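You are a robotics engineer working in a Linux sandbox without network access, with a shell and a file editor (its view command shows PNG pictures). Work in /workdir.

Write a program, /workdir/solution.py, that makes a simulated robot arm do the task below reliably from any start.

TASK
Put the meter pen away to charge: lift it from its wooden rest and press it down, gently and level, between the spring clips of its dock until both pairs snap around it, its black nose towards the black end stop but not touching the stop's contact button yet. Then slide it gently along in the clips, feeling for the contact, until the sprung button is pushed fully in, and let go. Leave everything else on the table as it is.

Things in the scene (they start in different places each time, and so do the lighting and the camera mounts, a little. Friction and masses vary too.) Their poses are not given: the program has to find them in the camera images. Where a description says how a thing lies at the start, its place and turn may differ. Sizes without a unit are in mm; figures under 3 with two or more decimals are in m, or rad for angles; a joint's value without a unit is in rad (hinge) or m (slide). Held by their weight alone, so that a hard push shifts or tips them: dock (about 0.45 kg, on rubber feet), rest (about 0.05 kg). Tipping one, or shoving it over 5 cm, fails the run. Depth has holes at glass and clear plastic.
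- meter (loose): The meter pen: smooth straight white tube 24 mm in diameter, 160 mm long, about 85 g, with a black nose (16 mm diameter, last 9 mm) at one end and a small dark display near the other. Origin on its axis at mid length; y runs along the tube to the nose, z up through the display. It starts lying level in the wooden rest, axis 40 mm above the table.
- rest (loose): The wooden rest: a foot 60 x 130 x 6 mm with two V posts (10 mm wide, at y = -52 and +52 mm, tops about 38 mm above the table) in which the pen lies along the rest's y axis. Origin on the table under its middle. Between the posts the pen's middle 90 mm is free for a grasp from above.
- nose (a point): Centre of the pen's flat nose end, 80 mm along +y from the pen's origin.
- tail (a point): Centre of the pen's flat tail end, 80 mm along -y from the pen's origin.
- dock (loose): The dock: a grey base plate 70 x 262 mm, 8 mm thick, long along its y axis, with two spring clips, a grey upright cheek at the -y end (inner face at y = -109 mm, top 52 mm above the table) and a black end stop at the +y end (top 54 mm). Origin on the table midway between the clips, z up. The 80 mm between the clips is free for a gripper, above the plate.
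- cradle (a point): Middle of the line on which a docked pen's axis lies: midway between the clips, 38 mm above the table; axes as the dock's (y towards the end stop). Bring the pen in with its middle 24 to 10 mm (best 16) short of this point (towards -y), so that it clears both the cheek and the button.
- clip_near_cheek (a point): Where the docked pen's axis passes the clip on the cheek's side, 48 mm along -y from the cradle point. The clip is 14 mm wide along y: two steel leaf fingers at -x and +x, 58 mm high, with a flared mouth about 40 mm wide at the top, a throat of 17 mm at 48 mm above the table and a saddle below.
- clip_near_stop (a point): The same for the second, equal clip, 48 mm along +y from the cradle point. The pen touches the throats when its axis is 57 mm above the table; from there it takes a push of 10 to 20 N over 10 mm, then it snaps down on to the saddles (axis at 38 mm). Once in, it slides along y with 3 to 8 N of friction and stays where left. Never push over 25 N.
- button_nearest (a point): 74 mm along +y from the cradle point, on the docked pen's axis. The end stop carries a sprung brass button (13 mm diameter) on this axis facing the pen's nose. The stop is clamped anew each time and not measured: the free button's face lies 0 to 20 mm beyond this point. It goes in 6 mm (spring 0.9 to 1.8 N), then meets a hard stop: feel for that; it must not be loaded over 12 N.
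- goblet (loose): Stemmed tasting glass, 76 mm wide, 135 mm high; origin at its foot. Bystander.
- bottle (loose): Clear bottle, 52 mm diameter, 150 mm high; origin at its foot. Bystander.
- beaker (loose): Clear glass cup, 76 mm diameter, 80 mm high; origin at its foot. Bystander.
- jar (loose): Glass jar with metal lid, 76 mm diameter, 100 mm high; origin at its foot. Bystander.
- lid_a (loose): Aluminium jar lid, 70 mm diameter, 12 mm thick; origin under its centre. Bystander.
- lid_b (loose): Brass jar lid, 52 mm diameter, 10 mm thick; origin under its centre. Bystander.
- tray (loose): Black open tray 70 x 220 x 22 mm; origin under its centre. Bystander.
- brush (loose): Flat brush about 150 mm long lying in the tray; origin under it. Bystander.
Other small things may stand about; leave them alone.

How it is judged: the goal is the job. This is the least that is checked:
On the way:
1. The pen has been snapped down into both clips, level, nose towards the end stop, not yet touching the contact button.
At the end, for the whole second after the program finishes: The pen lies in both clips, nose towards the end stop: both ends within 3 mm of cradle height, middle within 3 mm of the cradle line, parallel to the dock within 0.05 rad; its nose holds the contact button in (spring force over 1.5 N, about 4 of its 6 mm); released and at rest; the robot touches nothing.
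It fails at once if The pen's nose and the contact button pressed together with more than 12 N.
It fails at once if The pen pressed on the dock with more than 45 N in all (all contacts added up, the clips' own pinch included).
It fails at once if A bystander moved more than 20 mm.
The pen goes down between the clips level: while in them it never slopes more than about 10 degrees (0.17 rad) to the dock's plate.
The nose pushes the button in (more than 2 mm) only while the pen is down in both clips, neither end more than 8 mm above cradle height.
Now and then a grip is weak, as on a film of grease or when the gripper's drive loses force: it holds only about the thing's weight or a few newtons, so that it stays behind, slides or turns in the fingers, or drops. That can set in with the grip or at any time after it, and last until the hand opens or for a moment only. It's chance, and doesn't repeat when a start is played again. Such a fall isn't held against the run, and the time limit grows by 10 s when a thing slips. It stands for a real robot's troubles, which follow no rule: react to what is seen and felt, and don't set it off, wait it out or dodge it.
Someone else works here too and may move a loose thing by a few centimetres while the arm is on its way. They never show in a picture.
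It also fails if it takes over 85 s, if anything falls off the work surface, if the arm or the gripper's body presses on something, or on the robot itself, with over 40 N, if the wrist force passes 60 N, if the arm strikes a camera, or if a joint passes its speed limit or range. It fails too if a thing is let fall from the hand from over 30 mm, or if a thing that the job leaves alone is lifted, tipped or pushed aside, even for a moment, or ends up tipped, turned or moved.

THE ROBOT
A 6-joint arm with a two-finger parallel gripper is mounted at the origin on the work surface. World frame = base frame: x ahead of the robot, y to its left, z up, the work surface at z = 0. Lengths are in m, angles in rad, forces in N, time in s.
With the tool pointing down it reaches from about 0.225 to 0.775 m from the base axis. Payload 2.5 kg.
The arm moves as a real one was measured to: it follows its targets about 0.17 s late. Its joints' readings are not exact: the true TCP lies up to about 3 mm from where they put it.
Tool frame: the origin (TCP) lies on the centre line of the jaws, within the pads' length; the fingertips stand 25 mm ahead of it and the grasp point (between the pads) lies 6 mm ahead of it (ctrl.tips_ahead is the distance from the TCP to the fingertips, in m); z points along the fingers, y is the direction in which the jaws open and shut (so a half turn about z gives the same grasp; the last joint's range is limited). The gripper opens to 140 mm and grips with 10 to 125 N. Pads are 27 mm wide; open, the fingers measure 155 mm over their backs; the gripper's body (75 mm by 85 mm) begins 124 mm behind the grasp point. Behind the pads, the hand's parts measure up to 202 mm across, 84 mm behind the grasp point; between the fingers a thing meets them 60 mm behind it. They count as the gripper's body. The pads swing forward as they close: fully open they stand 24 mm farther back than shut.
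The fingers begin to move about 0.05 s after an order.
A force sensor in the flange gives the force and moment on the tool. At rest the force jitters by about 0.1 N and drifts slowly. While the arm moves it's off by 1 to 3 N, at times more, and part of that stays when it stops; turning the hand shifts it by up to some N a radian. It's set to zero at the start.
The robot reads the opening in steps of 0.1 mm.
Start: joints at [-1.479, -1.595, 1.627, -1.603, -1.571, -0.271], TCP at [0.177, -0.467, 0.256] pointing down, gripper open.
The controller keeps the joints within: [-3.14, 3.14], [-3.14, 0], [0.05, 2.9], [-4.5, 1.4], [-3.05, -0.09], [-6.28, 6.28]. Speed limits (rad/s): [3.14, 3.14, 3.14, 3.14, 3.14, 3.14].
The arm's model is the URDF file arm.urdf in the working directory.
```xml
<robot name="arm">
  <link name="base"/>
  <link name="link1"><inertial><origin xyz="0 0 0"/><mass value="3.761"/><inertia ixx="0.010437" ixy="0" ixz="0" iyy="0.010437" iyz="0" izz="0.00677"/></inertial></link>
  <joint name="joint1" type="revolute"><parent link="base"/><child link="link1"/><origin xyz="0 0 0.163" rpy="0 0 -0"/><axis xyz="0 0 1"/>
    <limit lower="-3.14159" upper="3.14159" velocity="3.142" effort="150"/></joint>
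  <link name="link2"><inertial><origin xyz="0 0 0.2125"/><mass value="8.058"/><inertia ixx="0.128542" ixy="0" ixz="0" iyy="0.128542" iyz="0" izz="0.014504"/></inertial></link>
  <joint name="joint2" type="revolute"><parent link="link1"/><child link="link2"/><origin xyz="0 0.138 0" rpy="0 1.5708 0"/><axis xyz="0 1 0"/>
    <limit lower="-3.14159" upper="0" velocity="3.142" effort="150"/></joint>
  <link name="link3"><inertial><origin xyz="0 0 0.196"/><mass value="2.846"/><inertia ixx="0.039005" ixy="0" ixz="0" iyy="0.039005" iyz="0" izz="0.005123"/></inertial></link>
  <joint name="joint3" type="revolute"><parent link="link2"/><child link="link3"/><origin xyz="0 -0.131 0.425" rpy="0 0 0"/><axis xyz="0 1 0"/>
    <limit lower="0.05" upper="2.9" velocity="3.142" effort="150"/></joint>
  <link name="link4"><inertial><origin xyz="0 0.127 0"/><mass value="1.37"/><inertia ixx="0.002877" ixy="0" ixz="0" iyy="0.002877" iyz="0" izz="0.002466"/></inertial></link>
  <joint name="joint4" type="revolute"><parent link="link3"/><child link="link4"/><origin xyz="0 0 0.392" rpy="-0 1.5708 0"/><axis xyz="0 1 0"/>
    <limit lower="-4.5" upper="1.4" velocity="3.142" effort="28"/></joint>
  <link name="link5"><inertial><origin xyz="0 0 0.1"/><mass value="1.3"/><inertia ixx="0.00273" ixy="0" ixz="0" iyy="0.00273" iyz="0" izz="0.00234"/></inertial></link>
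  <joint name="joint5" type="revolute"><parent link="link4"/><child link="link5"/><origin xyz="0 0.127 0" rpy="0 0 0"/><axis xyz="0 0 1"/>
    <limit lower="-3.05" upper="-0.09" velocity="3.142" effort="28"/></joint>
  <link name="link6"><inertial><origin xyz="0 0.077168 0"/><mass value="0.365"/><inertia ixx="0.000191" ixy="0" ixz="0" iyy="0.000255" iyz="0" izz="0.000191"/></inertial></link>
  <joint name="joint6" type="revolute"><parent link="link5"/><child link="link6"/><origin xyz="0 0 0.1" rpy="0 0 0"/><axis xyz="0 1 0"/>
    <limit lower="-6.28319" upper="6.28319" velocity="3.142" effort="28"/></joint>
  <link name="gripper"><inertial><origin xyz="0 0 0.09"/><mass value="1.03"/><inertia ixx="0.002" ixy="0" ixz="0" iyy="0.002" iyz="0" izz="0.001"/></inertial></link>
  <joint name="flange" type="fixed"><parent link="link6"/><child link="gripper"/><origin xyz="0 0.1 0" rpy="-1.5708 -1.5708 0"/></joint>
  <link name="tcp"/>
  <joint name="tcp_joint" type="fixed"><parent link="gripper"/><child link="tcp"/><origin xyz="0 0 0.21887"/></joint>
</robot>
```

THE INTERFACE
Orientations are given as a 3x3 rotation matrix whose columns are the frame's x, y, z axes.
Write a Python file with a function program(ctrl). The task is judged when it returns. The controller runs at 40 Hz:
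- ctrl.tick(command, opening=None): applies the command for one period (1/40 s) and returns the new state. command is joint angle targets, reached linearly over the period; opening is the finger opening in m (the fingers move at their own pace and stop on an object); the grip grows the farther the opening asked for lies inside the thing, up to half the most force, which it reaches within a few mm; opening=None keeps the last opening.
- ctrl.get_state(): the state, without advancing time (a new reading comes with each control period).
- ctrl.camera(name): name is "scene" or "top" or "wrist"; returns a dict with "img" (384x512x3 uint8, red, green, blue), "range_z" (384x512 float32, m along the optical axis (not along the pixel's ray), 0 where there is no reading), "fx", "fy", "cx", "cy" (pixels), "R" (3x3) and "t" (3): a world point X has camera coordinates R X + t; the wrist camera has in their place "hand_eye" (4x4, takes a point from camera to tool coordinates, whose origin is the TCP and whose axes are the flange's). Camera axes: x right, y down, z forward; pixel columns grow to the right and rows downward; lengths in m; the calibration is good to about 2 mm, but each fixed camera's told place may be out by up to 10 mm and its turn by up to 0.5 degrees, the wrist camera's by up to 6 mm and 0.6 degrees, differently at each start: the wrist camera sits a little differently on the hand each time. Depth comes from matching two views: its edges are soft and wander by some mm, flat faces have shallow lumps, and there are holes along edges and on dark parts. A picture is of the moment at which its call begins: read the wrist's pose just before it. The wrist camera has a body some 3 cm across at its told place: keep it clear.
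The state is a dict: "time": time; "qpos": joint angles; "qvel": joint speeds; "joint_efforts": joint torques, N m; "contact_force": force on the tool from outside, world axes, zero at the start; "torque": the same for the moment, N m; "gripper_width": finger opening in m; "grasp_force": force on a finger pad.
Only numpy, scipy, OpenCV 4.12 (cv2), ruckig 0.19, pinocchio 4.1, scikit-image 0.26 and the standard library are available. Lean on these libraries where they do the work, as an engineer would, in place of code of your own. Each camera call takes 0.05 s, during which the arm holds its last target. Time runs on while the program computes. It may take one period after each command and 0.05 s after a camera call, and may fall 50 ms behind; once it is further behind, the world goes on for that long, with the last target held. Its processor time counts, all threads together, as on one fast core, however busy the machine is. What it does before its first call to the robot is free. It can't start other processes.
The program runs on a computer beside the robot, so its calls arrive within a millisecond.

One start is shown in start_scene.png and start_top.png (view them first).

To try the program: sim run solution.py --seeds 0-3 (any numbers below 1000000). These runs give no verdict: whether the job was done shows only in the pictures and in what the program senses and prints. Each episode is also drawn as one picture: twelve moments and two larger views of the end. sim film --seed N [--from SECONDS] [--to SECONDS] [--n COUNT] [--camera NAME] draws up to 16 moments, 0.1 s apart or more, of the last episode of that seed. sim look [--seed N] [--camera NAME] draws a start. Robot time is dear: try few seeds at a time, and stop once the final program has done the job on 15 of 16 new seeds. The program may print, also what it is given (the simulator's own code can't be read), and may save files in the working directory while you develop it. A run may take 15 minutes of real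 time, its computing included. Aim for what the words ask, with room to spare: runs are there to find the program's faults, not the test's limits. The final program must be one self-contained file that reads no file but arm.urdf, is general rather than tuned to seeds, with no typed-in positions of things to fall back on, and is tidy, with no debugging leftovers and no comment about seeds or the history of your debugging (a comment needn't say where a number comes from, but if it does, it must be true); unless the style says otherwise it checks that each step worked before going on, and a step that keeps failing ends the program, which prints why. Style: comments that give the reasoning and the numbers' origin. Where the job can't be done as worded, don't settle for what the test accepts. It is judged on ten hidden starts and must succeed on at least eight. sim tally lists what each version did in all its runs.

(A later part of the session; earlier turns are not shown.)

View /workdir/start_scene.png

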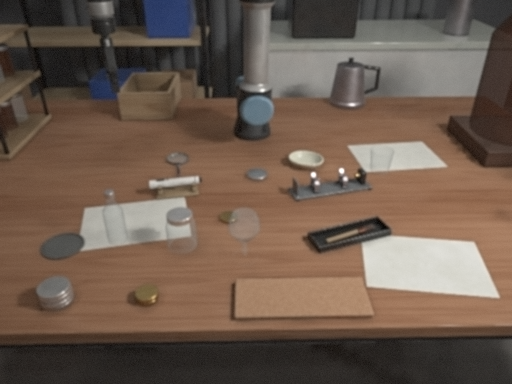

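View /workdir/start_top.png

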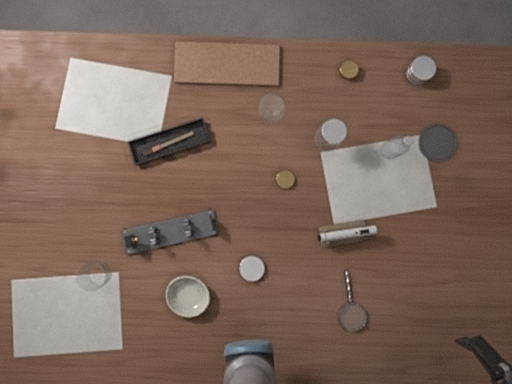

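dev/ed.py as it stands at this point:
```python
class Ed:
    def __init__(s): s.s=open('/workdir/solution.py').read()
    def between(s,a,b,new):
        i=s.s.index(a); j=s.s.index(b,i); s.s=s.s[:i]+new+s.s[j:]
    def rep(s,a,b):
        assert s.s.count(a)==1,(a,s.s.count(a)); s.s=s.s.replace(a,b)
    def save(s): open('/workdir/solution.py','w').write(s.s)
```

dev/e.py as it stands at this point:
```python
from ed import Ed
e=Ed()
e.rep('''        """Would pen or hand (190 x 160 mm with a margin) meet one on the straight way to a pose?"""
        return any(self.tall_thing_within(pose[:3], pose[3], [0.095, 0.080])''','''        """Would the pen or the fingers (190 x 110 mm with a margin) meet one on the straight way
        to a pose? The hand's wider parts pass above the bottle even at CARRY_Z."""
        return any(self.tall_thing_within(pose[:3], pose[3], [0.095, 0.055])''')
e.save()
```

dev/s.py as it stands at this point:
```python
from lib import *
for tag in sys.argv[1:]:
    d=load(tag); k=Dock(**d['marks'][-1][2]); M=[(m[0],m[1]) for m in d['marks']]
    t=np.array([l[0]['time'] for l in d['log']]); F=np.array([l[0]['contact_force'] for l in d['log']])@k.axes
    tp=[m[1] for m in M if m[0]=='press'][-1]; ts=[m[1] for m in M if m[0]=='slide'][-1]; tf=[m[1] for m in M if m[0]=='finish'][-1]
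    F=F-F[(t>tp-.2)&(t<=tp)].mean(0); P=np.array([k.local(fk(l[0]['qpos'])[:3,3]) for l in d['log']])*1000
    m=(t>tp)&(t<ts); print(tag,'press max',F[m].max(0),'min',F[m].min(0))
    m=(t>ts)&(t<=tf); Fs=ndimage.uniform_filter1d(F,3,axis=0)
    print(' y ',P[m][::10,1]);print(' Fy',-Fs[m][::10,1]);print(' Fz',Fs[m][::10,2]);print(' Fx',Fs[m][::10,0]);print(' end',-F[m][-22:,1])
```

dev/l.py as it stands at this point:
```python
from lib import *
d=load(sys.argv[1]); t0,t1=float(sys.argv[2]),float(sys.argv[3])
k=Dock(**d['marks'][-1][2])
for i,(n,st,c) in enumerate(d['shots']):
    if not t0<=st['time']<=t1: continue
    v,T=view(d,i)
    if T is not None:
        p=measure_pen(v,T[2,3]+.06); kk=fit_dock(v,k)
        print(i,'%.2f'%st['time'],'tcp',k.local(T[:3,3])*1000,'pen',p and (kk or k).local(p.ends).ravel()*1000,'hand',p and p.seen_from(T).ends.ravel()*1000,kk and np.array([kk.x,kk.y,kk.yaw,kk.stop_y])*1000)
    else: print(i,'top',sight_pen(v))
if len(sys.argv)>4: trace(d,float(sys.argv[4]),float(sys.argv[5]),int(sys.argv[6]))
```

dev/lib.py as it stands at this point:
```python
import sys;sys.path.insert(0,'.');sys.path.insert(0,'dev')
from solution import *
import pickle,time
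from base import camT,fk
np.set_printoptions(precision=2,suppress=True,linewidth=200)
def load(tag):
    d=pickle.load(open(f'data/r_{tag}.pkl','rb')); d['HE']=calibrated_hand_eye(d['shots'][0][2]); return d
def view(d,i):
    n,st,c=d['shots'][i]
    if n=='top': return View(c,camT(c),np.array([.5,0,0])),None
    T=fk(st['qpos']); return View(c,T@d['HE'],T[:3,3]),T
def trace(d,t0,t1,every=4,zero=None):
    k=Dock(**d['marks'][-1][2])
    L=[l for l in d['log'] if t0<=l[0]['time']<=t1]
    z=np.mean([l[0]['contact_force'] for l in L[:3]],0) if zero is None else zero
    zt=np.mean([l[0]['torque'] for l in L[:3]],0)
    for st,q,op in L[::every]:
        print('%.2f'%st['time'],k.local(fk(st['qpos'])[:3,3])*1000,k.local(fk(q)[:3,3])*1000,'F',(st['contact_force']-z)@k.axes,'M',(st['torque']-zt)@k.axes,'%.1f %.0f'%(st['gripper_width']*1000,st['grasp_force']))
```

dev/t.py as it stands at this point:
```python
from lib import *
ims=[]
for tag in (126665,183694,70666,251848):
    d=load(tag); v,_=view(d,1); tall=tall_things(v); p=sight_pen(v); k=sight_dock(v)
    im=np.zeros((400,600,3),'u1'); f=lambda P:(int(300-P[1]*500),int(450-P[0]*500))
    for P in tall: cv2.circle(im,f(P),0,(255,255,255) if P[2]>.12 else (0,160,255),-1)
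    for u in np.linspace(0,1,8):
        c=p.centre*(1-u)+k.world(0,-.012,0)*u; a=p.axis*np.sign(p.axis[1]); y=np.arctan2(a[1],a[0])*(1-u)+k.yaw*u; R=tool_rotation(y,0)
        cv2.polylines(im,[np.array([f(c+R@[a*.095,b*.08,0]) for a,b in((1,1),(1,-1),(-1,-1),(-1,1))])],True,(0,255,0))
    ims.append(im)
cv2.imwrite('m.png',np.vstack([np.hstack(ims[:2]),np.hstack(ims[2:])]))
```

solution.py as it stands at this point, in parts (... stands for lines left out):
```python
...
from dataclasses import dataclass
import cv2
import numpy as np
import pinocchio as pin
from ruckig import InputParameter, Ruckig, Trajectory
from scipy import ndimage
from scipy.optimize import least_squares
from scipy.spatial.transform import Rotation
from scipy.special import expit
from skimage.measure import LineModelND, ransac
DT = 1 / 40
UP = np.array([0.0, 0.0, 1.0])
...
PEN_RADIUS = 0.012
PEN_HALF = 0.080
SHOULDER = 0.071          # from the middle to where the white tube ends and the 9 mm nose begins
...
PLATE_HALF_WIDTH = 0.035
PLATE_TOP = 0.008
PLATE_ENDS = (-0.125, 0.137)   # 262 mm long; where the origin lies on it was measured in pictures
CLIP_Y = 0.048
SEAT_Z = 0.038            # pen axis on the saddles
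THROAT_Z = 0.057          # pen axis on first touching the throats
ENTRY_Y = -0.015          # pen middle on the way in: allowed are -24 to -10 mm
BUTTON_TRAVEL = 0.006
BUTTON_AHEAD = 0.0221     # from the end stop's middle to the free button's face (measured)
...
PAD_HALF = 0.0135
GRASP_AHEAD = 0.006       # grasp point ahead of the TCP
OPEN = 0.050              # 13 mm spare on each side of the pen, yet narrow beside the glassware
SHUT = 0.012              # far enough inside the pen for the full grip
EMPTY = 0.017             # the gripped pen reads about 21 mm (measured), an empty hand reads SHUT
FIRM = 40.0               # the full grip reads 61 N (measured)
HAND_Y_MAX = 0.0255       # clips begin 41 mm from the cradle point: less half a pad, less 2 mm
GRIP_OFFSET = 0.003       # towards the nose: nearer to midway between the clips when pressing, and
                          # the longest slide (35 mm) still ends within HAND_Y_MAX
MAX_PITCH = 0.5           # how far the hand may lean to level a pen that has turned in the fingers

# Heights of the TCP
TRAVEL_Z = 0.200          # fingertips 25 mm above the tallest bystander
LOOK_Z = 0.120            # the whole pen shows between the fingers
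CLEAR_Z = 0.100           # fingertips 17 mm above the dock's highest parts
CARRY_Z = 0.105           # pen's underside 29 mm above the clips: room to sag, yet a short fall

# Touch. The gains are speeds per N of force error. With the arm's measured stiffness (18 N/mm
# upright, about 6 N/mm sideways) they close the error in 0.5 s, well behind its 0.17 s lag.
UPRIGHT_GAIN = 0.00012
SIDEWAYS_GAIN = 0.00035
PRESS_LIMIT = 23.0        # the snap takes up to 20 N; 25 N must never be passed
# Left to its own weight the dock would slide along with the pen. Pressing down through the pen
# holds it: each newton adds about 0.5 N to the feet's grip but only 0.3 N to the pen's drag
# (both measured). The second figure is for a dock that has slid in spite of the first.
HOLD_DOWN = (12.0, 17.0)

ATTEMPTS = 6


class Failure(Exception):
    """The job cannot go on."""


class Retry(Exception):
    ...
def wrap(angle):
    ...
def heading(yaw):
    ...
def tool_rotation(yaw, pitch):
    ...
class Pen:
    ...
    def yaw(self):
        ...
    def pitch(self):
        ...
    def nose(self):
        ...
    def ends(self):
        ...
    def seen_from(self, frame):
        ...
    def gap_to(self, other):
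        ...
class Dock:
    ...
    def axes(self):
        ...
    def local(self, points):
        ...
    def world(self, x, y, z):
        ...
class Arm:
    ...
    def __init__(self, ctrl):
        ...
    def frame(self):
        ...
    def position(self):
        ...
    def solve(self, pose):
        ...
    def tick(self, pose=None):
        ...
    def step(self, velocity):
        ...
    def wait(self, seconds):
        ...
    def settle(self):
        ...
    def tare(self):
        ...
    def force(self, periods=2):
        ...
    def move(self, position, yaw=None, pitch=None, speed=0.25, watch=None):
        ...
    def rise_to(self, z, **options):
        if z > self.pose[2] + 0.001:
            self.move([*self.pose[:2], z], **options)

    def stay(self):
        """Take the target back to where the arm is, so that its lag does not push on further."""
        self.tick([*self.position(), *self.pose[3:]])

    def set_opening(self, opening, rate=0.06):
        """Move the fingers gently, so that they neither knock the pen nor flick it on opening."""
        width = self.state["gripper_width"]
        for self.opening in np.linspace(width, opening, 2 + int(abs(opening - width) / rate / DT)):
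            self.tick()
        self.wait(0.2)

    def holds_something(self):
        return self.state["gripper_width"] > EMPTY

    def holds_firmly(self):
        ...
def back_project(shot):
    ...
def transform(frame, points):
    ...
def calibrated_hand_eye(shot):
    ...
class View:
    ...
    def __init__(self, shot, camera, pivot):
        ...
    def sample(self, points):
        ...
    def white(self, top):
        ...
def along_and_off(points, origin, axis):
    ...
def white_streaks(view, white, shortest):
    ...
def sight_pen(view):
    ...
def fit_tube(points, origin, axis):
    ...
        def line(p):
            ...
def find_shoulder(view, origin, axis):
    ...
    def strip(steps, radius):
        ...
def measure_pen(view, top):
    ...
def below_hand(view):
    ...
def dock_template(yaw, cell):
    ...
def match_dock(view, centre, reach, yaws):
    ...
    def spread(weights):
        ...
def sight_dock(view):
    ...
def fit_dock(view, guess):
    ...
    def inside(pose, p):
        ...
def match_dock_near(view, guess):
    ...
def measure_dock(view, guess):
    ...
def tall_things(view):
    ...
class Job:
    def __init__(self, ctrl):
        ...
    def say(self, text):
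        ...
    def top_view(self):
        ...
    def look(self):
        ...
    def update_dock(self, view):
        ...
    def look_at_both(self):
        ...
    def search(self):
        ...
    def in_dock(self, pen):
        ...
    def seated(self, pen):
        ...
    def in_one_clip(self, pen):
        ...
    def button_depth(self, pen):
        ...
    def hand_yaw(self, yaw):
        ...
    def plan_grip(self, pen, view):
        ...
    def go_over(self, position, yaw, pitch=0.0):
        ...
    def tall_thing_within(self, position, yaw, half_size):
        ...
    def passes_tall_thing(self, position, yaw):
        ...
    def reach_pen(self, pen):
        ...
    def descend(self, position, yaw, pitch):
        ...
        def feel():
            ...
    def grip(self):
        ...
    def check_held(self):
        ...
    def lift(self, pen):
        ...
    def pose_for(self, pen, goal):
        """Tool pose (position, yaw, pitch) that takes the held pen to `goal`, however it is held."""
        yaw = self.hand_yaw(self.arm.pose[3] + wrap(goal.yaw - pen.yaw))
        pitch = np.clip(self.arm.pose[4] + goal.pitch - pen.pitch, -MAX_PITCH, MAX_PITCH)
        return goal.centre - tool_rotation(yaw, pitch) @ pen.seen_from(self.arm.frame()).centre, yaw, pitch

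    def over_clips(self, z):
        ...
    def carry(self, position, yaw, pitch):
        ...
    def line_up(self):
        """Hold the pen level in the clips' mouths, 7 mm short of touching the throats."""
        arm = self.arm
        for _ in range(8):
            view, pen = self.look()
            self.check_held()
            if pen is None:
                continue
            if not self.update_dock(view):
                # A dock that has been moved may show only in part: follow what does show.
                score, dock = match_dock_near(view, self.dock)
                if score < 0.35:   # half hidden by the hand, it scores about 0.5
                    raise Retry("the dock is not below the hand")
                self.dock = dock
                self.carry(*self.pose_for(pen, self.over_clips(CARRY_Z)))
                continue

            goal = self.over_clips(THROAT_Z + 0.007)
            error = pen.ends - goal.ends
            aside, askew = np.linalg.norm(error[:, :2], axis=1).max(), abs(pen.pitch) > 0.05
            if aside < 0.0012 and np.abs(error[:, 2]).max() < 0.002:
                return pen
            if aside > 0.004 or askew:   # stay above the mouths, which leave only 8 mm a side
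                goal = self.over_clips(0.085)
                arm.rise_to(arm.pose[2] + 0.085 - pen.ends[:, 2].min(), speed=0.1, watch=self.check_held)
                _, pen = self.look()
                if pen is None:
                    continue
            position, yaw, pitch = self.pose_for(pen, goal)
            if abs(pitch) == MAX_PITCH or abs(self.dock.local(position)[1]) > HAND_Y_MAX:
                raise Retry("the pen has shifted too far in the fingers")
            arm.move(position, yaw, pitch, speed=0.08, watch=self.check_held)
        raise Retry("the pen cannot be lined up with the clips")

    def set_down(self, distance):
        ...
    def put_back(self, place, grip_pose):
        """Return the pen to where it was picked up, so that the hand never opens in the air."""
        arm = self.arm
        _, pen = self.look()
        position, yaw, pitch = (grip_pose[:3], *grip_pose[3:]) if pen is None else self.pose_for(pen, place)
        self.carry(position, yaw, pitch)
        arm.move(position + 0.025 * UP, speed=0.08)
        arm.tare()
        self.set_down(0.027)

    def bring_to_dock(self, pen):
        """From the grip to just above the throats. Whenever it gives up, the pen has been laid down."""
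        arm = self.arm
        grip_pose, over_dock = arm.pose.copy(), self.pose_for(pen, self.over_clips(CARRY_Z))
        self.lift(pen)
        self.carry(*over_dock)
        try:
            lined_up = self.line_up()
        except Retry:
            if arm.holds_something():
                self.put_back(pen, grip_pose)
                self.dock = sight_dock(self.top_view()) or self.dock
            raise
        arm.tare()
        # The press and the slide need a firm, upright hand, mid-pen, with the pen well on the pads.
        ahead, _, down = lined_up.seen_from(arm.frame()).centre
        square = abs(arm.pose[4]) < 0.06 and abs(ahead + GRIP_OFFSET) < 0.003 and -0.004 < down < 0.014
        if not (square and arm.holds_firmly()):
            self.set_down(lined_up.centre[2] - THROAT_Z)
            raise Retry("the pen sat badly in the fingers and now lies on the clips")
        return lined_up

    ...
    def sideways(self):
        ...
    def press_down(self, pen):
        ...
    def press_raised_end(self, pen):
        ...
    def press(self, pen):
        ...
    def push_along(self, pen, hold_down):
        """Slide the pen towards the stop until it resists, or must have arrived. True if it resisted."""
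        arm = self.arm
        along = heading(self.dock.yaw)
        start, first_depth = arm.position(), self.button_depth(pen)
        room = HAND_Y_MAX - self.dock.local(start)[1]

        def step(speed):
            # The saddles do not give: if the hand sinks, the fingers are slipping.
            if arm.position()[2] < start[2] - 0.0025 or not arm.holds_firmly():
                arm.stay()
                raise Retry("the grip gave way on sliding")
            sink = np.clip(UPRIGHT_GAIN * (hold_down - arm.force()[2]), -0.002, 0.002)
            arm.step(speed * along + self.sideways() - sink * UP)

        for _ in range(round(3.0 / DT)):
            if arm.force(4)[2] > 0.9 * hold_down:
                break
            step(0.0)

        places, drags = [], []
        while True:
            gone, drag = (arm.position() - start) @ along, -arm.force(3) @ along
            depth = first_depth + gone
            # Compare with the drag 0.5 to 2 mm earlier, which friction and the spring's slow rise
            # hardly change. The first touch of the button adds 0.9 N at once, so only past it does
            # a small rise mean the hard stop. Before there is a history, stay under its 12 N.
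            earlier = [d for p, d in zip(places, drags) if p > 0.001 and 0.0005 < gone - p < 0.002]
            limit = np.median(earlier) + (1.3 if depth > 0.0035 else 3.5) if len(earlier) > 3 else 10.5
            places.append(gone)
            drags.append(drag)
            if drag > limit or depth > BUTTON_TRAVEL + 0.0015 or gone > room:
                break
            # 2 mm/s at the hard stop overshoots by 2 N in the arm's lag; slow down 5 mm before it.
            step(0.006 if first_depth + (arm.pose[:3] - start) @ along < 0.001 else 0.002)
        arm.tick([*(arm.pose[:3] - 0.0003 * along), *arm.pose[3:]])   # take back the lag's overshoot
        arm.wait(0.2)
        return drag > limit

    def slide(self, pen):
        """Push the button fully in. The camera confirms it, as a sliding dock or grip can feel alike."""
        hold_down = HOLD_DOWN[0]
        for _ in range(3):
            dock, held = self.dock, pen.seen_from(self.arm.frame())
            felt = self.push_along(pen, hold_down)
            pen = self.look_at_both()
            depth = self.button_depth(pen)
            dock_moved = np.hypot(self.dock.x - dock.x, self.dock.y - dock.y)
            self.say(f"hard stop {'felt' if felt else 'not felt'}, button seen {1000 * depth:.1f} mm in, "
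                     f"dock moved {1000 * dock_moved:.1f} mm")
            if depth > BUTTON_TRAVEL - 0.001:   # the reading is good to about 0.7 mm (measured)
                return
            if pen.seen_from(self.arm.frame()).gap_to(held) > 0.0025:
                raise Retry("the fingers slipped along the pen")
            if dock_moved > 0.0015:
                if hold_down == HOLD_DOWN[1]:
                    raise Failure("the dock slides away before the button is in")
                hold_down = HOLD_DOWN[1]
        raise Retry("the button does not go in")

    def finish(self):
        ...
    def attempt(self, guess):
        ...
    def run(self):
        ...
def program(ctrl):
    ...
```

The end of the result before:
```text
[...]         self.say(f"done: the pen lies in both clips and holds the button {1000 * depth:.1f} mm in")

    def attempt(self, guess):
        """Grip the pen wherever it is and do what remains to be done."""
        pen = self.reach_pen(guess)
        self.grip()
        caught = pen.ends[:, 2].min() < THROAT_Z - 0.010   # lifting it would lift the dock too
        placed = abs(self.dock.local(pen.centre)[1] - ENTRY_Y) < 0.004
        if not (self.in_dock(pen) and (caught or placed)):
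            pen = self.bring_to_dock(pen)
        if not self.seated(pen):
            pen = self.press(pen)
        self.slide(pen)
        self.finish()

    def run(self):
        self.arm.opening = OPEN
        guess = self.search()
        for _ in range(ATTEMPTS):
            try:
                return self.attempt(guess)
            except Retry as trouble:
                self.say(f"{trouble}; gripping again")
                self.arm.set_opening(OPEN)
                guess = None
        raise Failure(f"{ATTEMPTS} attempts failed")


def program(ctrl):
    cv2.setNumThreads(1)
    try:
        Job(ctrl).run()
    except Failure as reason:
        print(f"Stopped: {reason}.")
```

```bash
cd /workdir; cat > dev/e.py <<'E'
from ed import Ed
e=Ed()
e.rep('''        arm.tick([*(arm.pose[:3] - 0.0003 * along), *arm.pose[3:]])   # take back the lag's overshoot
''','''        # Unload the hard stop at once. A target 0.4 mm ahead of the hand leaves a push of about 3 N:
        # more than the button's spring, so the pen is not drawn back.
        excess = (arm.pose[:3] - arm.position()) @ along - 0.0004
        arm.tick([*(arm.pose[:3] - excess * along), *arm.pose[3:]])
''')
e.rep('''            limit = np.median(earlier) + (1.3 if depth > 0.0035 else 3.5) if len(earlier) > 3 else 10.5
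''','''            rise = 1.3 if depth > 0.0035 else 3.5
            limit = np.median(earlier) + rise if len(earlier) > 3 else 10.0
''')
e.rep("# 2 mm/s at the hard stop overshoots by 2 N in the arm's lag; slow down 5 mm before it.","# Slow down 5 mm before the hard stop: at 2 mm/s the arm's lag adds only about 1 N.")
e.rep("upright, about 6 N/mm sideways) they close the error in 0.5 s, well behind its 0.17 s lag.","upright, about 7 N/mm sideways) their time constant is about 0.45 s, safely over its 0.17 s lag.")
e.between("# Left to its own weight","HOLD_DOWN =",'''# By its own weight the dock cannot withstand the push on the button. Pressing down through the pen
# holds it: by the force readings, each newton adds about 0.5 N to the feet's grip but only 0.3 N to
# the pen's drag. The second figure is for a dock that has slid in spite of the first.
''')
e.rep("ATTEMPTS = 6","ATTEMPTS = 8              # a clean run takes 30 s of the 85 s, a fresh grip 5 to 8 s more")
e.rep('''    def set_opening(self, opening, rate=0.06):
        """Move the fingers gently, so that they neither knock the pen nor flick it on opening."""
        width = self.state["gripper_width"]
        for self.opening in np.linspace(width, opening, 2 + int(abs(opening - width) / rate / DT)):
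            self.tick()
''','''    def set_opening(self, opening):
        """Move the fingers at a gentle 60 mm/s, so that they neither knock nor flick the pen."""
        width = self.state["gripper_width"]
        for target in np.linspace(width, opening, 2 + int(abs(opening - width) / 0.06 / DT)):
            self.opening = target
            self.tick()
''')
e.save()
E
python3 dev/e.py; sed -n '/^def sight_pen/,/^    def reach_pen/p' solution.py; awk 'length>105{print FILENAME": "FNR": "length}' solution.py
mk(){ (cat solution.py dev/wrap.py; echo "$2") > dev/$1.py; }
mk fa "tilt(0.25)"; sim run dev/fa.py --seeds 9; python3 dev/s.py 253706 | tail -1
```

```text
def sight_pen(view):
    """The pen's rough pose in the top view, or None. Which end is the nose is left open."""
    x, y = view.points[..., 0], view.points[..., 1]
    in_reach = (np.hypot(x, y) > 0.2) & (np.hypot(x, y) < 0.8)
    streaks = list(white_streaks(view, view.white(top=0.085) & in_reach, shortest=0.115))
    if not streaks:
        return None
    middle, direction, _ = min(streaks, key=lambda s: abs(s[2] - (PEN_HALF + SHOULDER)))
    return Pen(middle - 0.7 * PEN_RADIUS * UP, direction)


def fit_tube(points, origin, axis):
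    """Refine a line into the axis of a tube of the pen's radius through the points near it."""
    for reach in (0.020, 0.0145):
        along, off = along_and_off(points, origin, axis)
        near = points[(off < reach) & (np.abs(along) < 0.15)]
        if len(near) < 150:
            return None
        near = near[::len(near) // 600 + 1]
        across = np.linalg.svd(axis[None])[2][1:]

        def line(p):
            direction = axis + p[2:] @ across
            return origin + p[:2] @ across, direction / np.linalg.norm(direction)

        fit = least_squares(lambda p: along_and_off(near, *line(p))[1] - PEN_RADIUS, np.zeros(4),
                            loss="cauchy", f_scale=0.001, x_scale=[1, 1, 15, 15], max_nfev=25)
        origin, axis = line(fit.x)
    return (origin, axis) if np.median(np.abs(fit.fun)) < 0.001 else None


def find_shoulder(view, origin, axis):
    """How far along `axis` the white tube gives way to the nose; None if that is not the nose's end."""
    facing = view.camera[:3, 3] - origin
    facing -= axis * (facing @ axis)
    facing /= np.linalg.norm(facing)

    def strip(steps, radius):
        """Brightness and depth (5 x steps) of a 6 mm wide strip on the side facing the camera."""
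        ridge = origin + radius * facing + np.outer(steps, axis)
        samples = [view.sample(ridge + side * np.cross(facing, axis))
                   for side in np.linspace(-0.003, 0.003, 5)]
        return np.swapaxes(samples, 0, 1)

    # Follow the tube until its surface falls away for good: the nose's is 4 mm lower.
    steps = np.arange(0.0, 0.13, 0.0005)
    behind = strip(steps, PEN_RADIUS)[1]
    fallen = ndimage.binary_opening(np.mean(~(behind < 0.0025), axis=0) > 0.5, np.ones(6))
    for end in steps[1:][fallen[1:] & ~fallen[:-1]]:
        # The nose (radius 8 mm) is dark, and solid where the tail has only air.
        grey, behind = strip(end + np.linspace(0.002, 0.006, 5), 0.008)
        tube_grey = np.median(strip(end - np.linspace(0.003, 0.008, 5), PEN_RADIUS)[0])
        if np.median(grey) < 0.75 * tube_grey and np.mean(np.abs(behind) < 0.0025) > 0.4:
            # Colour edges do not wander as the depth's do: take the steepest fall in brightness.
            fine = end + np.arange(-0.005, 0.005, 0.0002)
            profile = strip(fine, PEN_RADIUS)[0].mean(axis=0)
            return fine[np.argmin(ndimage.gaussian_filter1d(profile, 3, order=1, mode="nearest"))]
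    return None


def measure_pen(view, top):
    """The pen's pose in a wrist view, or None. Its nose half is enough, as when it is held."""
    white = view.white(top)
    inner = view.points[ndimage.binary_erosion(white, iterations=1)]   # depth is soft at edges
    for middle, direction, _ in white_streaks(view, white, shortest=0.045):
        tube = fit_tube(inner, middle - 0.8 * PEN_RADIUS * UP, direction)
        if tube is None:
            continue
        origin, axis = tube
        # Try first the end on the camera's side of the hand, which is up in the picture.
        axis = axis * np.sign(-axis @ view.camera[:3, 1])
        for to_nose in (axis, -axis):
            shoulder = find_shoulder(view, origin, to_nose)
            if shoulder is not None:
                return Pen(origin + (shoulder - SHOULDER) * to_nose, to_nose)
    return None


def below_hand(view):
    """Pixels no higher than the dock (58 mm), without the soft fringe around taller things."""
    return view.valid & ~ndimage.binary_dilation(view.valid & (view.height > 0.064), iterations=3)


def dock_template(yaw, cell):
    """Weights for two maps: "off the table" (the plate, not its rim) and "upright" (its fittings)."""
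    ticks = np.arange(-54, 55) * cell
    u, v = np.meshgrid(ticks, ticks, indexing="ij")
    x, y = np.abs(u * np.sin(yaw) - v * np.cos(yaw)), u * np.cos(yaw) + v * np.sin(yaw)
    outside = np.maximum.reduce([x - PLATE_HALF_WIDTH, PLATE_ENDS[0] - y, y - PLATE_ENDS[1]])
    plate, rim = outside < 0, (outside > 0) & (outside < 0.012)
    fittings = (x < 0.018) & ((np.abs(np.abs(y) - CLIP_Y) < 0.006) | (np.abs(np.abs(y) - 0.110) < 0.005))
    bare = plate & (x > 0.014) & ((np.abs(y) < 0.034) | (np.abs(np.abs(y) - 0.075) < 0.012))
    layers = [plate / plate.sum() - rim / rim.sum(), fittings / fittings.sum() - bare / bare.sum()]
    return (np.dstack(layers) / 4).astype(np.float32)


def match_dock(view, centre, reach, yaws):
    """Best fit of the dock's outline within `reach` of `centre`; a score of 1 is perfect."""
    cell = 0.003
    size = 2 * (round(reach / cell) + 54) + 1
    corner = np.asarray(centre) - cell * size / 2
    points = view.points[below_hand(view)]
    index = np.floor((points[:, :2] - corner) / cell).astype(int)
    inside = np.all((index >= 0) & (index < size), axis=1)
    flat, height = index[inside] @ [size, 1], points[inside, 2]

    def spread(weights):
        total = np.bincount(flat, weights, size * size).reshape(size, size)
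        return ndimage.gaussian_filter(total, 0.6)

    seen = spread(np.ones(len(flat))) + 0.02   # unseen cells count neither for nor against
    maps = np.dstack([spread(np.sign(height - level)) / seen for level in (PLATE_TOP / 2, 0.022)])
    best = (-np.inf, None)
    for yaw in yaws:
        scores = cv2.matchTemplate(maps.astype(np.float32), dock_template(yaw, cell), cv2.TM_CCORR)
        peak = np.unravel_index(scores.argmax(), scores.shape)
        if scores[peak] > best[0]:
            best = (scores[peak], Dock(*(corner + (np.array(peak) + 54.5) * cell), yaw))
    return best


def sight_dock(view):
    """The dock's rough pose in the top view, or None."""
    score, dock = match_dock(view, [0.4, 0.0], 0.55, np.radians(np.arange(0, 180, 5)))
    if score < 0.55:   # measured: the dock scores about 0.75, anything else up to 0.46
        return None
    # The outline is nearly symmetric, but the end stop is a block and the cheek a thin wall:
    # the stop gives about three times the points. Their colours would mislead in shadow.
    x, y, z = dock.local(view.points[view.valid]).T
    upright = (np.abs(x) < 0.02) & (z > 0.028) & (z < 0.064)
    ahead, behind = (np.sum(upright & (np.abs(y - side * 0.105) < 0.03)) for side in (1, -1))
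    if behind > ahead:
        dock.yaw -= np.pi
    return dock


def fit_dock(view, guess):
    """Refine the dock's pose on its plate's edges in a wrist view; None if they do not agree."""
    points = view.points[below_hand(view)]
    low = points[points[:, 2] < PLATE_TOP + 0.004]
    low = low[np.abs(guess.local(low)[:, 0]) < 0.06]

    def inside(pose, p):
        x, y, _ = Dock(*pose).local(p).T
        return np.minimum(PLATE_HALF_WIDTH - np.abs(x), PLATE_ENDS[1] - y)

    pose = np.array([guess.x, guess.y, guess.yaw])
    for softness in (0.003, 0.0015, 0.001):
        y = Dock(*pose).local(low)[:, 1]
        edge = low[(np.abs(inside(pose, low)) < 4 * softness) & (y > -0.1)]
        if len(edge) < 500:
            return None
        edge = edge[::len(edge) // 3000 + 1]
        fit = least_squares(lambda p: PLATE_TOP * expit(inside(p, edge) / softness) - edge[:, 2],
                            pose, loss="soft_l1", f_scale=0.001, x_scale=[1, 1, 10], max_nfev=20)
        pose = fit.x
    dock = Dock(*pose)

    # Both sides and the far end must have been seen, and each must agree with the fit.
    x, y, _ = dock.local(edge).T
    for part in ((x < -0.03) & (y < 0.11), (x > 0.03) & (y < 0.11), (np.abs(x) < 0.03) & (y > 0.13)):
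        if part.sum() < 25 or np.median(np.abs(fit.fun[part])) > 0.0015:
            return None

    # The end stop is placed anew each time. Its flat top is 54 mm high and, unlike the cheek's, long.
    x, y, z = dock.local(points).T
    stop = (np.abs(x) < 0.014) & (y > 0.083) & (y < PLATE_ENDS[1]) & (np.abs(z - 0.054) < 0.003)
    if stop.sum() < 50:
        return None
    front, back = np.percentile(y[stop], [2, 98])
    dock.stop_y = (front + back) / 2
    return dock if 0.012 < back - front < 0.022 else None


def match_dock_near(view, guess):
    """Best rough pose in a wrist view for a dock that may have been moved by a few centimetres."""
    return match_dock(view, [guess.x, guess.y], 0.07, guess.yaw + np.radians(np.arange(-30, 31, 3)))


def measure_dock(view, guess):
    """The dock's pose in a wrist view, or None."""
    return fit_dock(view, guess) or fit_dock(view, match_dock_near(view, guess)[1])


def tall_things(view):
    """Points of everything that stands higher than the dock, from the top view.

    Glass gives no depth, so a hole counts as filled along its rays up to the bottle's 150 mm.
    """
    eye = view.camera[:3, 3]
    rows, cols = np.nonzero(ndimage.binary_opening(~view.valid, iterations=3))
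    shot = view.shot
    rays = np.column_stack([(cols - shot["cx"]) / shot["fx"], (rows - shot["cy"]) / shot["fy"],
                            np.ones(len(rows))]) @ view.camera[:3, :3].T
    glass = [eye + rays * ((z - eye[2]) / rays[:, 2:]) for z in (0.08, 0.15)]
    solid = ndimage.binary_opening(view.valid & (view.height > 0.064) & (view.height < 0.17))
    return np.vstack(glass + [view.points[solid]])


# ---------------------------------------------------------------------------------------------
# The job

class Job:
    def __init__(self, ctrl):
        self.ctrl = ctrl
        self.arm = Arm(ctrl)
        self.home = self.arm.pose.copy()
        self.hand_eye = calibrated_hand_eye(ctrl.camera("wrist"))
        top = self.top_view()
        self.tall = tall_things(top)
        self.dock = sight_dock(top)
        if self.dock is None:
            raise Failure("the top camera does not find the dock")

    def say(self, text):
        print(f"{self.arm.state['time']:5.1f} s  {text}")

    # Looking

    def top_view(self):
        shot = self.ctrl.camera("top")
        camera = np.eye(4)
        camera[:3, :3], camera[:3, 3] = shot["R"].T, -shot["R"].T @ shot["t"]
        return View(shot, camera, pivot=np.array([0.5, 0.0, 0.0]))   # mid-reach, ahead of the robot

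    def look(self):
        """A wrist view and the pen in it (or None)."""
        self.arm.tick()
        frame = self.arm.frame()
        view = View(self.ctrl.camera("wrist"), frame @ self.hand_eye, frame[:3, 3])
        return view, measure_pen(view, top=frame[2, 3] + 0.06)

    def update_dock(self, view):
        dock = measure_dock(view, self.dock)
        if dock is not None:
            self.dock = dock
        return dock is not None

    def look_at_both(self):
        """The pen, with the dock measured in the same picture."""
        for _ in range(3):
            view, pen = self.look()
            if pen is not None and self.update_dock(view):
                return pen
        raise Retry("the wrist camera does not show both the pen and the dock")

    def search(self):
        """The pen's rough pose by the top camera, with the arm drawn back if it hides the pen."""
        pen = sight_pen(self.top_view())
        if pen is None:
            self.arm.rise_to(TRAVEL_Z)
            self.arm.move(self.home[:3], pitch=0.0, speed=0.4)
            pen = sight_pen(self.top_view())
        if pen is None:
            raise Failure("the top camera does not find the pen within reach")
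        # Guess the end that needs less turning; the wrist camera will see which is the nose.
        return Pen(pen.centre, pen.axis * np.sign(pen.axis @ heading(self.dock.yaw)))

    def in_dock(self, pen):
        """Does the pen lie along the clips, in them or on their throats?"""
        tail, nose = self.dock.local(pen.ends)
        return (max(abs(tail[0]), abs(nose[0])) < 0.008 and tail[1] < -CLIP_Y < CLIP_Y < nose[1]
                and SEAT_Z - 0.010 < pen.centre[2] < THROAT_Z + 0.006)

    def seated(self, pen):
        """Is it down in both clips? The 2.5 mm are a little stricter than the job's 3 mm."""
        return self.in_dock(pen) and np.abs(pen.ends[:, 2] - SEAT_Z).max() < 0.0025

    def in_one_clip(self, pen):
        """With one end snapped in and the other on its throat, the pen slopes by 0.2 rad."""
        return self.in_dock(pen) and abs(pen.pitch) > 0.1

    def button_depth(self, pen):
        """How far the nose is past the free button's face; negative while short of it."""
        return self.dock.local(pen.nose)[1] - (self.dock.stop_y - BUTTON_AHEAD)

    # Gripping

    def hand_yaw(self, yaw):
        """`yaw` within half a turn of the dock's, as far as the last joint's range allows."""
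        yaw = self.dock.yaw + wrap(yaw - self.dock.yaw)
        return yaw if abs(yaw) < 4.7 else wrap(yaw)

    def plan_grip(self, pen, view):
        """Tool pose (position, yaw, pitch) that grips the pen with the camera on the nose's side."""
        if self.in_dock(pen):
            middle_y = self.dock.local(pen.centre)[1]
            offset = np.clip(middle_y + GRIP_OFFSET, -HAND_Y_MAX, HAND_Y_MAX) - middle_y
            pitch = pen.pitch if self.in_one_clip(pen) else 0.0
            position = pen.centre + offset * pen.axis - GRASP_AHEAD * tool_rotation(pen.yaw, pitch)[:, 2]
            return position, self.hand_yaw(pen.yaw), pitch

        if not 0.225 < np.hypot(*pen.centre[:2]) < 0.775:
            raise Failure("the pen lies out of reach")
        # A fallen pen may lie low or beside something: try other places along it, as far as they
        # leave the fingers between the clips later, and keep the tips 3 mm off what lies below.
        rotation = tool_rotation(pen.yaw, pen.pitch)
        solid = view.points[below_hand(view)]
        options = []
        for offset in (GRIP_OFFSET, -0.008, 0.014, 0.025, 0.036):
            point = pen.centre + offset * pen.axis
            x, y, z = ((solid - point) @ rotation).T
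            x, y = np.abs(x), np.abs(y)
            below = z[(x < PAD_HALF + 0.003) & (y > PEN_RADIUS + 0.005) & (y < OPEN / 2 + 0.011)]
            room = min(np.percentile(below, 3) if len(below) else np.inf, point[2]) - 0.003
            reach = min(room, self.ctrl.tips_ahead - GRASP_AHEAD)   # fingertips past the axis
            position = point + (reach - self.ctrl.tips_ahead) * rotation[:, 2]
            options.append((min(reach, 0.007), -abs(offset - GRIP_OFFSET), position))
        reach, _, position = max(options, key=lambda option: option[:2])
        if reach < 0.0:
            raise Failure("the pen lies where the fingers cannot get around it")
        # The linkage above the fingers is wider than they are. A rest leaves room for it; a pen
        # on the table may have rolled up to the glassware.
        if pen.centre[2] < 0.03 and self.tall_thing_within(position, pen.yaw, [0.025, 0.065]):
            raise Failure("the pen lies too near something tall to be picked up safely")
        return position, self.hand_yaw(pen.yaw), pen.pitch

    def go_over(self, position, yaw, pitch=0.0):
        """Take the empty hand to a pose above the table, over the top of any tall thing between."""
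        arm = self.arm
        if self.passes_tall_thing(position, yaw):
            arm.rise_to(TRAVEL_Z)
            arm.move([*position[:2], TRAVEL_Z], yaw, pitch, speed=0.35)
        arm.rise_to(position[2])
        arm.move(position, yaw, pitch, speed=0.35)

    def tall_thing_within(self, position, yaw, half_size):
        """Does one stand in a rectangle about `position`, sized along and across `yaw`?"""
        near = np.abs((self.tall - position) @ tool_rotation(yaw, 0.0)[:, :2])
        return np.sum(np.all(near < half_size, axis=1)) > 5

    def passes_tall_thing(self, position, yaw):
        """Would the pen or the fingers (190 x 110 mm with a margin) meet one on the straight way
        to a pose? The hand's wider parts pass above the bottle even at CARRY_Z."""
        return any(self.tall_thing_within(pose[:3], pose[3], [0.095, 0.055])
                   for pose in np.linspace(self.arm.pose[:4], [*position, yaw], 25))

    def reach_pen(self, pen):
solution.py: 786: 107
solution.py: 848: 108
solution.py: 992: 106
seed 9: ran (76.37 s, 1.72 s of it while the program computed)
  peaks (forces smoothed over 0.04 s; joint_speed as a share of its limit): {'wrist_N': 14.66, 'joint_speed': 0.29}; upsets: ['dock was moved 22 mm at 13.1 s']
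  printed:
     38.8 s  the pen cannot be lined up with the clips; gripping again
     61.4 s  snapped in with 15 N, 23 mm short of the button
     71.7 s  hard stop felt, button seen 5.6 mm in, dock moved 0.3 mm
     73.8 s  done: the pen lies in both clips and holds the button 6.1 mm in
      [1 s later] button 6.1 ends [[-0.6, -65.6, 37.9], [-0.2, 94.4, 37.8]] stop 110.4
      marks search@0.0 reach_pen@0.0 descend@4.6 grip@6.8 lift@7.9 carry@9.9 line_up@15.2 carry@17.4 carry@21.1 carry@22.9 carry@23.9 carry@26.8 put_back@28.6 carry@28.7 set_down@35.3 reach_pen@39.9 descend@44.0 grip@46.1 lift@47.3 carry@48.3 line_up@53.9 press@56.5 slide@61.4 finish@71.7
      tag 253706
seed 9 drawn, picture: /workdir/pics/film_24_9.png
1 run
 end [7.78 7.93 7.87 7.85 7.85 7.73 8.04 8.38 8.58 8.84 9.04 9.28 9.51 8.91 8.3  7.36 6.49 6.09 5.61 5.02 4.91 4.51]
```

```bash
cd /workdir; wc solution.py; python3 dev/l.py 253706 15 29; cat > dev/t.py <<'E'
from lib import *
d=load(253706); k=Dock(**d['marks'][-1][2]); ims=[]
for i,(n,st,c) in enumerate(d['shots']):
    if 15<st['time']<29 and n=='wrist':
        v,T=view(d,i); s,m=match_dock_near(v,k); print(i,s,m)
        h=cv2.applyColorMap(np.clip((v.height)/.03*255,0,255).astype('u1'),cv2.COLORMAP_TURBO);h[~v.valid]=0
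        ims.append(np.vstack([c['img'][:260,130:380,::-1],h[:260,130:380]]))
cv2.imwrite('m.png',np.hstack(ims[:8]))
v,_=view(d,1); tall=tall_things(v); p=sight_pen(v);k=sight_dock(v)
im=np.zeros((500,600,3),'u1'); f=lambda P:(int(300-P[1]*500),int(450-P[0]*500))
for P in tall: cv2.circle(im,f(P),0,(255,255,255) if P[2]>.12 else (0,160,255),-1)
for u in np.linspace(0,1,8):
    c=p.centre*(1-u)+k.world(0,-.012,0)*u; a=p.axis*np.sign(p.axis[1]); y=np.arctan2(a[1],a[0])*(1-u)+k.yaw*u; R=tool_rotation(y,0)
    cv2.polylines(im,[np.array([f(c+R@[a*.095,b*.055,0]) for a,b in((1,1),(1,-1),(-1,-1),(-1,1))])],True,(0,255,0))
cv2.imwrite('m0.png',np.hstack([im[:384],v.shot['img'][...,::-1]]))
E
python3 dev/t.py
```

View /workdir/m.png

View /workdir/m0.png

```text
 1045  5954 47775 solution.py
7 15.18 tcp [ 33.26  -2.28 104.97] pen [ 29.78 -81.19  78.61  35.98  73.79 117.92] hand [-79.89  -1.01  26.35  75.2    0.07 -12.95] [ 602.84  189.52 1777.24  110.26]
8 16.10 tcp [ 33.27  -2.28 111.28] pen [ 30.1  -81.11  84.98  36.06  73.91 124.13] hand [-79.92  -0.96  26.3   75.21   0.08 -12.85] [ 602.71  189.43 1775.97  110.56]
9 17.43 tcp [  0.2  -11.87  90.88] pen [ -0.08 -94.76  84.41  -0.26  65.24  84.86] hand [-78.79  -0.64  26.53  76.24  -0.11 -13.01] None
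10 19.41 tcp [  0.8   48.19 104.89] pen [ -1.18 -34.36  98.95  -0.62 125.64  98.61] hand [-78.91  -0.53  26.28  76.2   -0.15 -12.97] [ 604.35  190.27 1781.8   113.63]
11 19.48 tcp [  0.8   48.23 104.9 ] pen [ -1.05 -33.97  98.96  -0.47 126.03  98.6 ] hand [-78.83  -0.73  26.26  76.28  -0.05 -12.98] [ 604.15  189.95 1780.03  113.68]
12 21.08 tcp [  1.82 -12.49  91.04] pen [  1.9  -95.29  84.65   1.18  64.7   84.93] hand [-78.71  -0.45  26.5   76.33  -0.14 -13.01] None
13 22.86 tcp [  1.12 -15.49 104.9 ] pen [  1.27 -98.22  98.71   0.44  61.78  98.79] hand [-78.64  -0.2   26.42  76.38  -0.34 -13.16] None
14 23.85 tcp [  1.71 -12.66 104.91] pen [  1.46 -95.58  98.75   1.53  64.42  98.73] hand [-78.82  -0.37  26.48  76.21  -0.06 -13.08] None
15 25.12 tcp [  1.72  45.69 104.9 ] pen [  0.45 -36.77  98.85   0.28 123.23  98.69] hand [-78.8   -0.46  26.36  76.27  -0.08 -13.05] [ 604.03  190.19 1780.28  112.91]
16 25.25 tcp [  1.71  45.74 104.89] pen [ -0.31 -36.68  99.09   0.61 123.32  98.59] hand [-78.99  -0.93  26.15  76.15   0.18 -12.94] [ 604.26  190.07 1782.59  112.48]
17 26.82 tcp [  1.44 -12.39  90.98] pen [  1.46 -95.29  84.6    0.77  64.71  85.02] hand [-78.83  -0.62  26.44  76.22  -0.08 -13.05] None
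18 28.67 tcp [  0.8 -15.4 104.9] pen [  0.77 -98.1   98.68   0.22  61.9   98.8 ] hand [-78.6   -0.38  26.43  76.42  -0.25 -13.17] None
7 0.4941937 Dock(x=np.float64(0.6028339213600539), y=np.float64(0.18736803297474816), yaw=np.float64(1.7794532398813143), stop_y=nan)
8 0.48260632 Dock(x=np.float64(0.6028339213600539), y=np.float64(0.18736803297474816), yaw=np.float64(1.7794532398813143), stop_y=nan)
9 0.503018 Dock(x=np.float64(0.5908339213600539), y=np.float64(0.25036803297474813), yaw=np.float64(1.7794532398813143), stop_y=nan)
10 0.38504192 Dock(x=np.float64(0.6058339213600539), y=np.float64(0.19036803297474816), yaw=np.float64(1.7794532398813143), stop_y=nan)
11 0.40148038 Dock(x=np.float64(0.6058339213600539), y=np.float64(0.19036803297474816), yaw=np.float64(1.7794532398813143), stop_y=nan)
12 0.49248058 Dock(x=np.float64(0.5908339213600539), y=np.float64(0.25036803297474813), yaw=np.float64(1.7794532398813143), stop_y=nan)
13 0.5206448 Dock(x=np.float64(0.6028339213600539), y=np.float64(0.19036803297474816), yaw=np.float64(1.7794532398813143), stop_y=nan)
14 0.49985966 Dock(x=np.float64(0.5908339213600539), y=np.float64(0.25036803297474813), yaw=np.float64(1.7794532398813143), stop_y=nan)
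15 0.3895033 Dock(x=np.float64(0.6028339213600539), y=np.float64(0.19336803297474817), yaw=np.float64(1.7794532398813143), stop_y=nan)
16 0.39002493 Dock(x=np.float64(0.6058339213600539), y=np.float64(0.19036803297474816), yaw=np.float64(1.7794532398813143), stop_y=nan)
17 0.4985577 Dock(x=np.float64(0.5908339213600539), y=np.float64(0.25036803297474813), yaw=np.float64(1.7794532398813143), stop_y=nan)
18 0.5139134 Dock(x=np.float64(0.6028339213600539), y=np.float64(0.19036803297474816), yaw=np.float64(1.7794532398813143), stop_y=nan)
```

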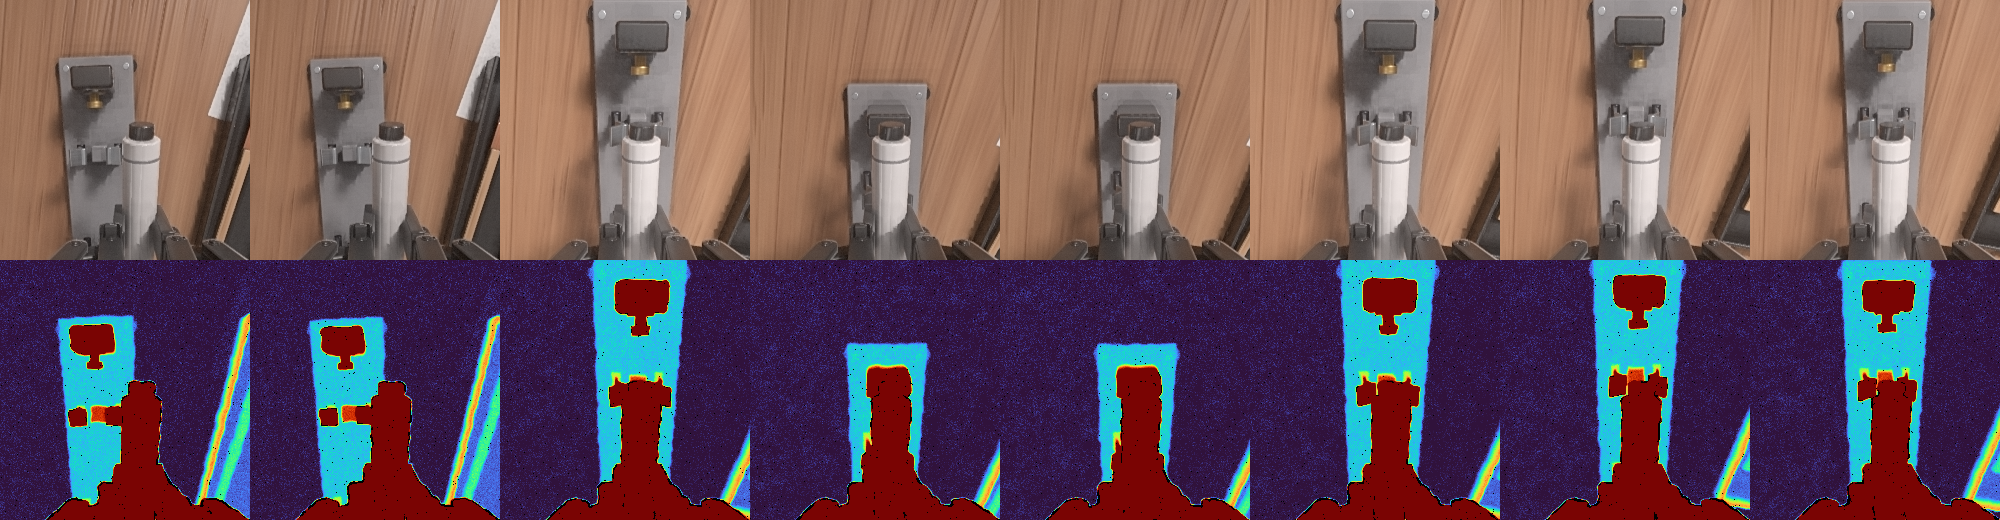

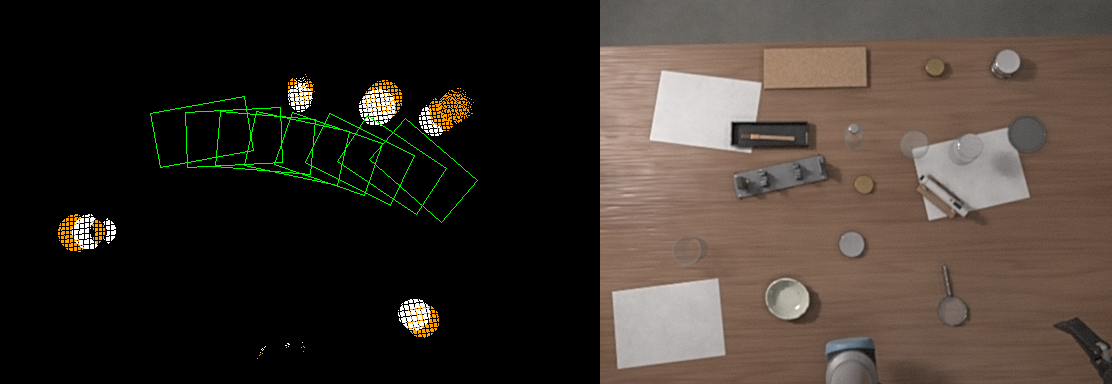

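```bash
cd /workdir; cat > dev/e.py <<'E'
from ed import Ed
e=Ed()
e.rep('''            if not self.update_dock(view):
                # A dock''','''            # A leaning hand loses sight of the plate's far end; it keeps what it measured upright.
            if abs(arm.pose[4]) < UPRIGHT and not self.update_dock(view):
                # A dock''')
e.rep('''                self.carry(*self.pose_for(pen, self.over_clips(CARRY_Z)))
''','''                position, yaw, _ = self.pose_for(pen, self.over_clips(CARRY_Z))
                self.carry(position, yaw, 0.0)
''')
e.rep('''        grip_pose, over_dock = arm.pose.copy(), self.pose_for(pen, self.over_clips(CARRY_Z))
        self.lift(pen)
        self.carry(*over_dock)
''','''        grip_pose = arm.pose.copy()
        position, yaw, _ = self.pose_for(pen, self.over_clips(CARRY_Z))
        self.lift(pen)
        self.carry(position, yaw, 0.0)
''')
e.rep("square = abs(arm.pose[4]) < 0.06 and abs(ahead + GRIP_OFFSET) < 0.003 and -0.004 < down < 0.014\n        if not (square and arm.holds_firmly()):",
"centred = abs(ahead + GRIP_OFFSET) < 0.003 and -0.004 < down < 0.014\n        if not (centred and abs(arm.pose[4]) < UPRIGHT and arm.holds_firmly()):")
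e.rep("MAX_PITCH = 0.5 ","UPRIGHT = 0.06            # a hand that leans less than this counts as upright\nMAX_PITCH = 0.5 ")
e.s=e.s.replace("UPRIGHT_GAIN","VERTICAL_GAIN").replace("(18 N/mm\n# upright,","(18 N/mm\n# vertical,")
e.between('        """Would the pen or the fingers','    def reach_pen','''        """Would the pen or the fingers, with some 15 mm of margin, meet one on the straight way to
        a pose? The hand's wider parts pass above the bottle even at CARRY_Z."""
        return any(self.tall_thing_within(pose[:3], pose[3], half_size)
                   for pose in np.linspace(self.arm.pose[:4], [*position, yaw], 25)
                   for half_size in ([0.095, 0.030], [0.035, 0.060]))

''')
e.rep('''        return goal.centre - tool_rotation(yaw, pitch) @ pen.seen_from(self.arm.frame()).centre, yaw, pitch
''','''        held = pen.seen_from(self.arm.frame())
        return goal.centre - tool_rotation(yaw, pitch) @ held.centre, yaw, pitch
''')
e.rep('''        position, yaw, pitch = (grip_pose[:3], *grip_pose[3:]) if pen is None else self.pose_for(pen, place)
''','''        if pen is None:
            position, yaw, pitch = grip_pose[:3], grip_pose[3], grip_pose[4]
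        else:
            position, yaw, pitch = self.pose_for(pen, place)
''')
e.rep('''            self.say(f"hard stop {'felt' if felt else 'not felt'}, button seen {1000 * depth:.1f} mm in, "
                     f"dock moved {1000 * dock_moved:.1f} mm")''','''            self.say(f"hard stop {'felt' if felt else 'not felt'}, "
                     f"button seen {1000 * depth:.1f} mm in, dock moved {1000 * dock_moved:.1f} mm")''')
e.rep('''    ticks = np.arange(-54, 55) * cell
''','''    ticks = np.arange(-TEMPLATE_HALF, TEMPLATE_HALF + 1) * CELL
''')
e.rep("def dock_template(yaw, cell):","def dock_template(yaw):")
e.rep("    cell = 0.003\n    size = 2 * (round(reach / cell) + 54) + 1\n    corner = np.asarray(centre) - cell * size / 2","    size = 2 * (round(reach / CELL) + TEMPLATE_HALF) + 1\n    corner = np.asarray(centre) - CELL * size / 2")
e.rep("corner) / cell)","corner) / CELL)")
e.rep("dock_template(yaw, cell), cv2","dock_template(yaw), cv2")
e.rep("(np.array(peak) + 54.5) * cell)","(np.array(peak) + TEMPLATE_HALF + 0.5) * CELL)")
e.rep("\nATTEMPTS =","""
# Height maps for finding the dock
CELL = 0.003              # about one pixel of the top camera
TEMPLATE_HALF = 54        # cells: holds the plate and a rim around it at any turn

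ATTEMPTS =""")
e.rep('''    fittings = (x < 0.018) &''','''    # The clips, and the place at either end where cheek or stop stands; the plate between is bare.
    fittings = (x < 0.018) &''')
e.rep("    return Pen(middle - 0.7 * PEN_RADIUS * UP, direction)","    return Pen(middle - 0.7 * PEN_RADIUS * UP, direction)   # what is seen lies above the axis")
e.rep('''        streaks''' if 0 else "            options.append((min(reach, 0.007),","            # 7 mm past the axis is a sure grip; among those, take the place nearest the middle.\n            options.append((min(reach, 0.007),")
e.save()
E
python3 dev/e.py; awk 'length>105{print FILENAME": "FNR": "length}' solution.py
mk(){ (cat solution.py dev/wrap.py; echo "$2") > dev/$1.py; }
mk fa "tilt(0.25)"; sim run dev/fa.py --seeds 9
```

```text
seed 9: ran (43.15 s, 0.7 s of it while the program computed)
  peaks (forces smoothed over 0.04 s; joint_speed as a share of its limit): {'wrist_N': 15.49, 'joint_speed': 0.29}; upsets: ['dock was moved 22 mm at 11.3 s']
  printed:
     17.1 s  the pen sat badly in the fingers and now lies on the clips; gripping again
     27.8 s  snapped in with 14 N, 26 mm short of the button
     38.5 s  hard stop felt, button seen 5.2 mm in, dock moved 0.5 mm
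     40.6 s  done: the pen lies in both clips and holds the button 5.9 mm in
      [1 s later] button 5.8 ends [[-0.5, -65.6, 37.7], [-0.4, 94.4, 37.8]] stop 110.8
      marks search@0.0 reach_pen@0.0 descend@4.5 grip@6.7 lift@7.8 carry@9.8 line_up@12.3 set_down@16.0 reach_pen@17.8 descend@20.9 grip@22.7 press@23.8 slide@27.8 finish@38.5
      tag 253706
seed 9 drawn, picture: /workdir/pics/film_25_9.png
1 run
```

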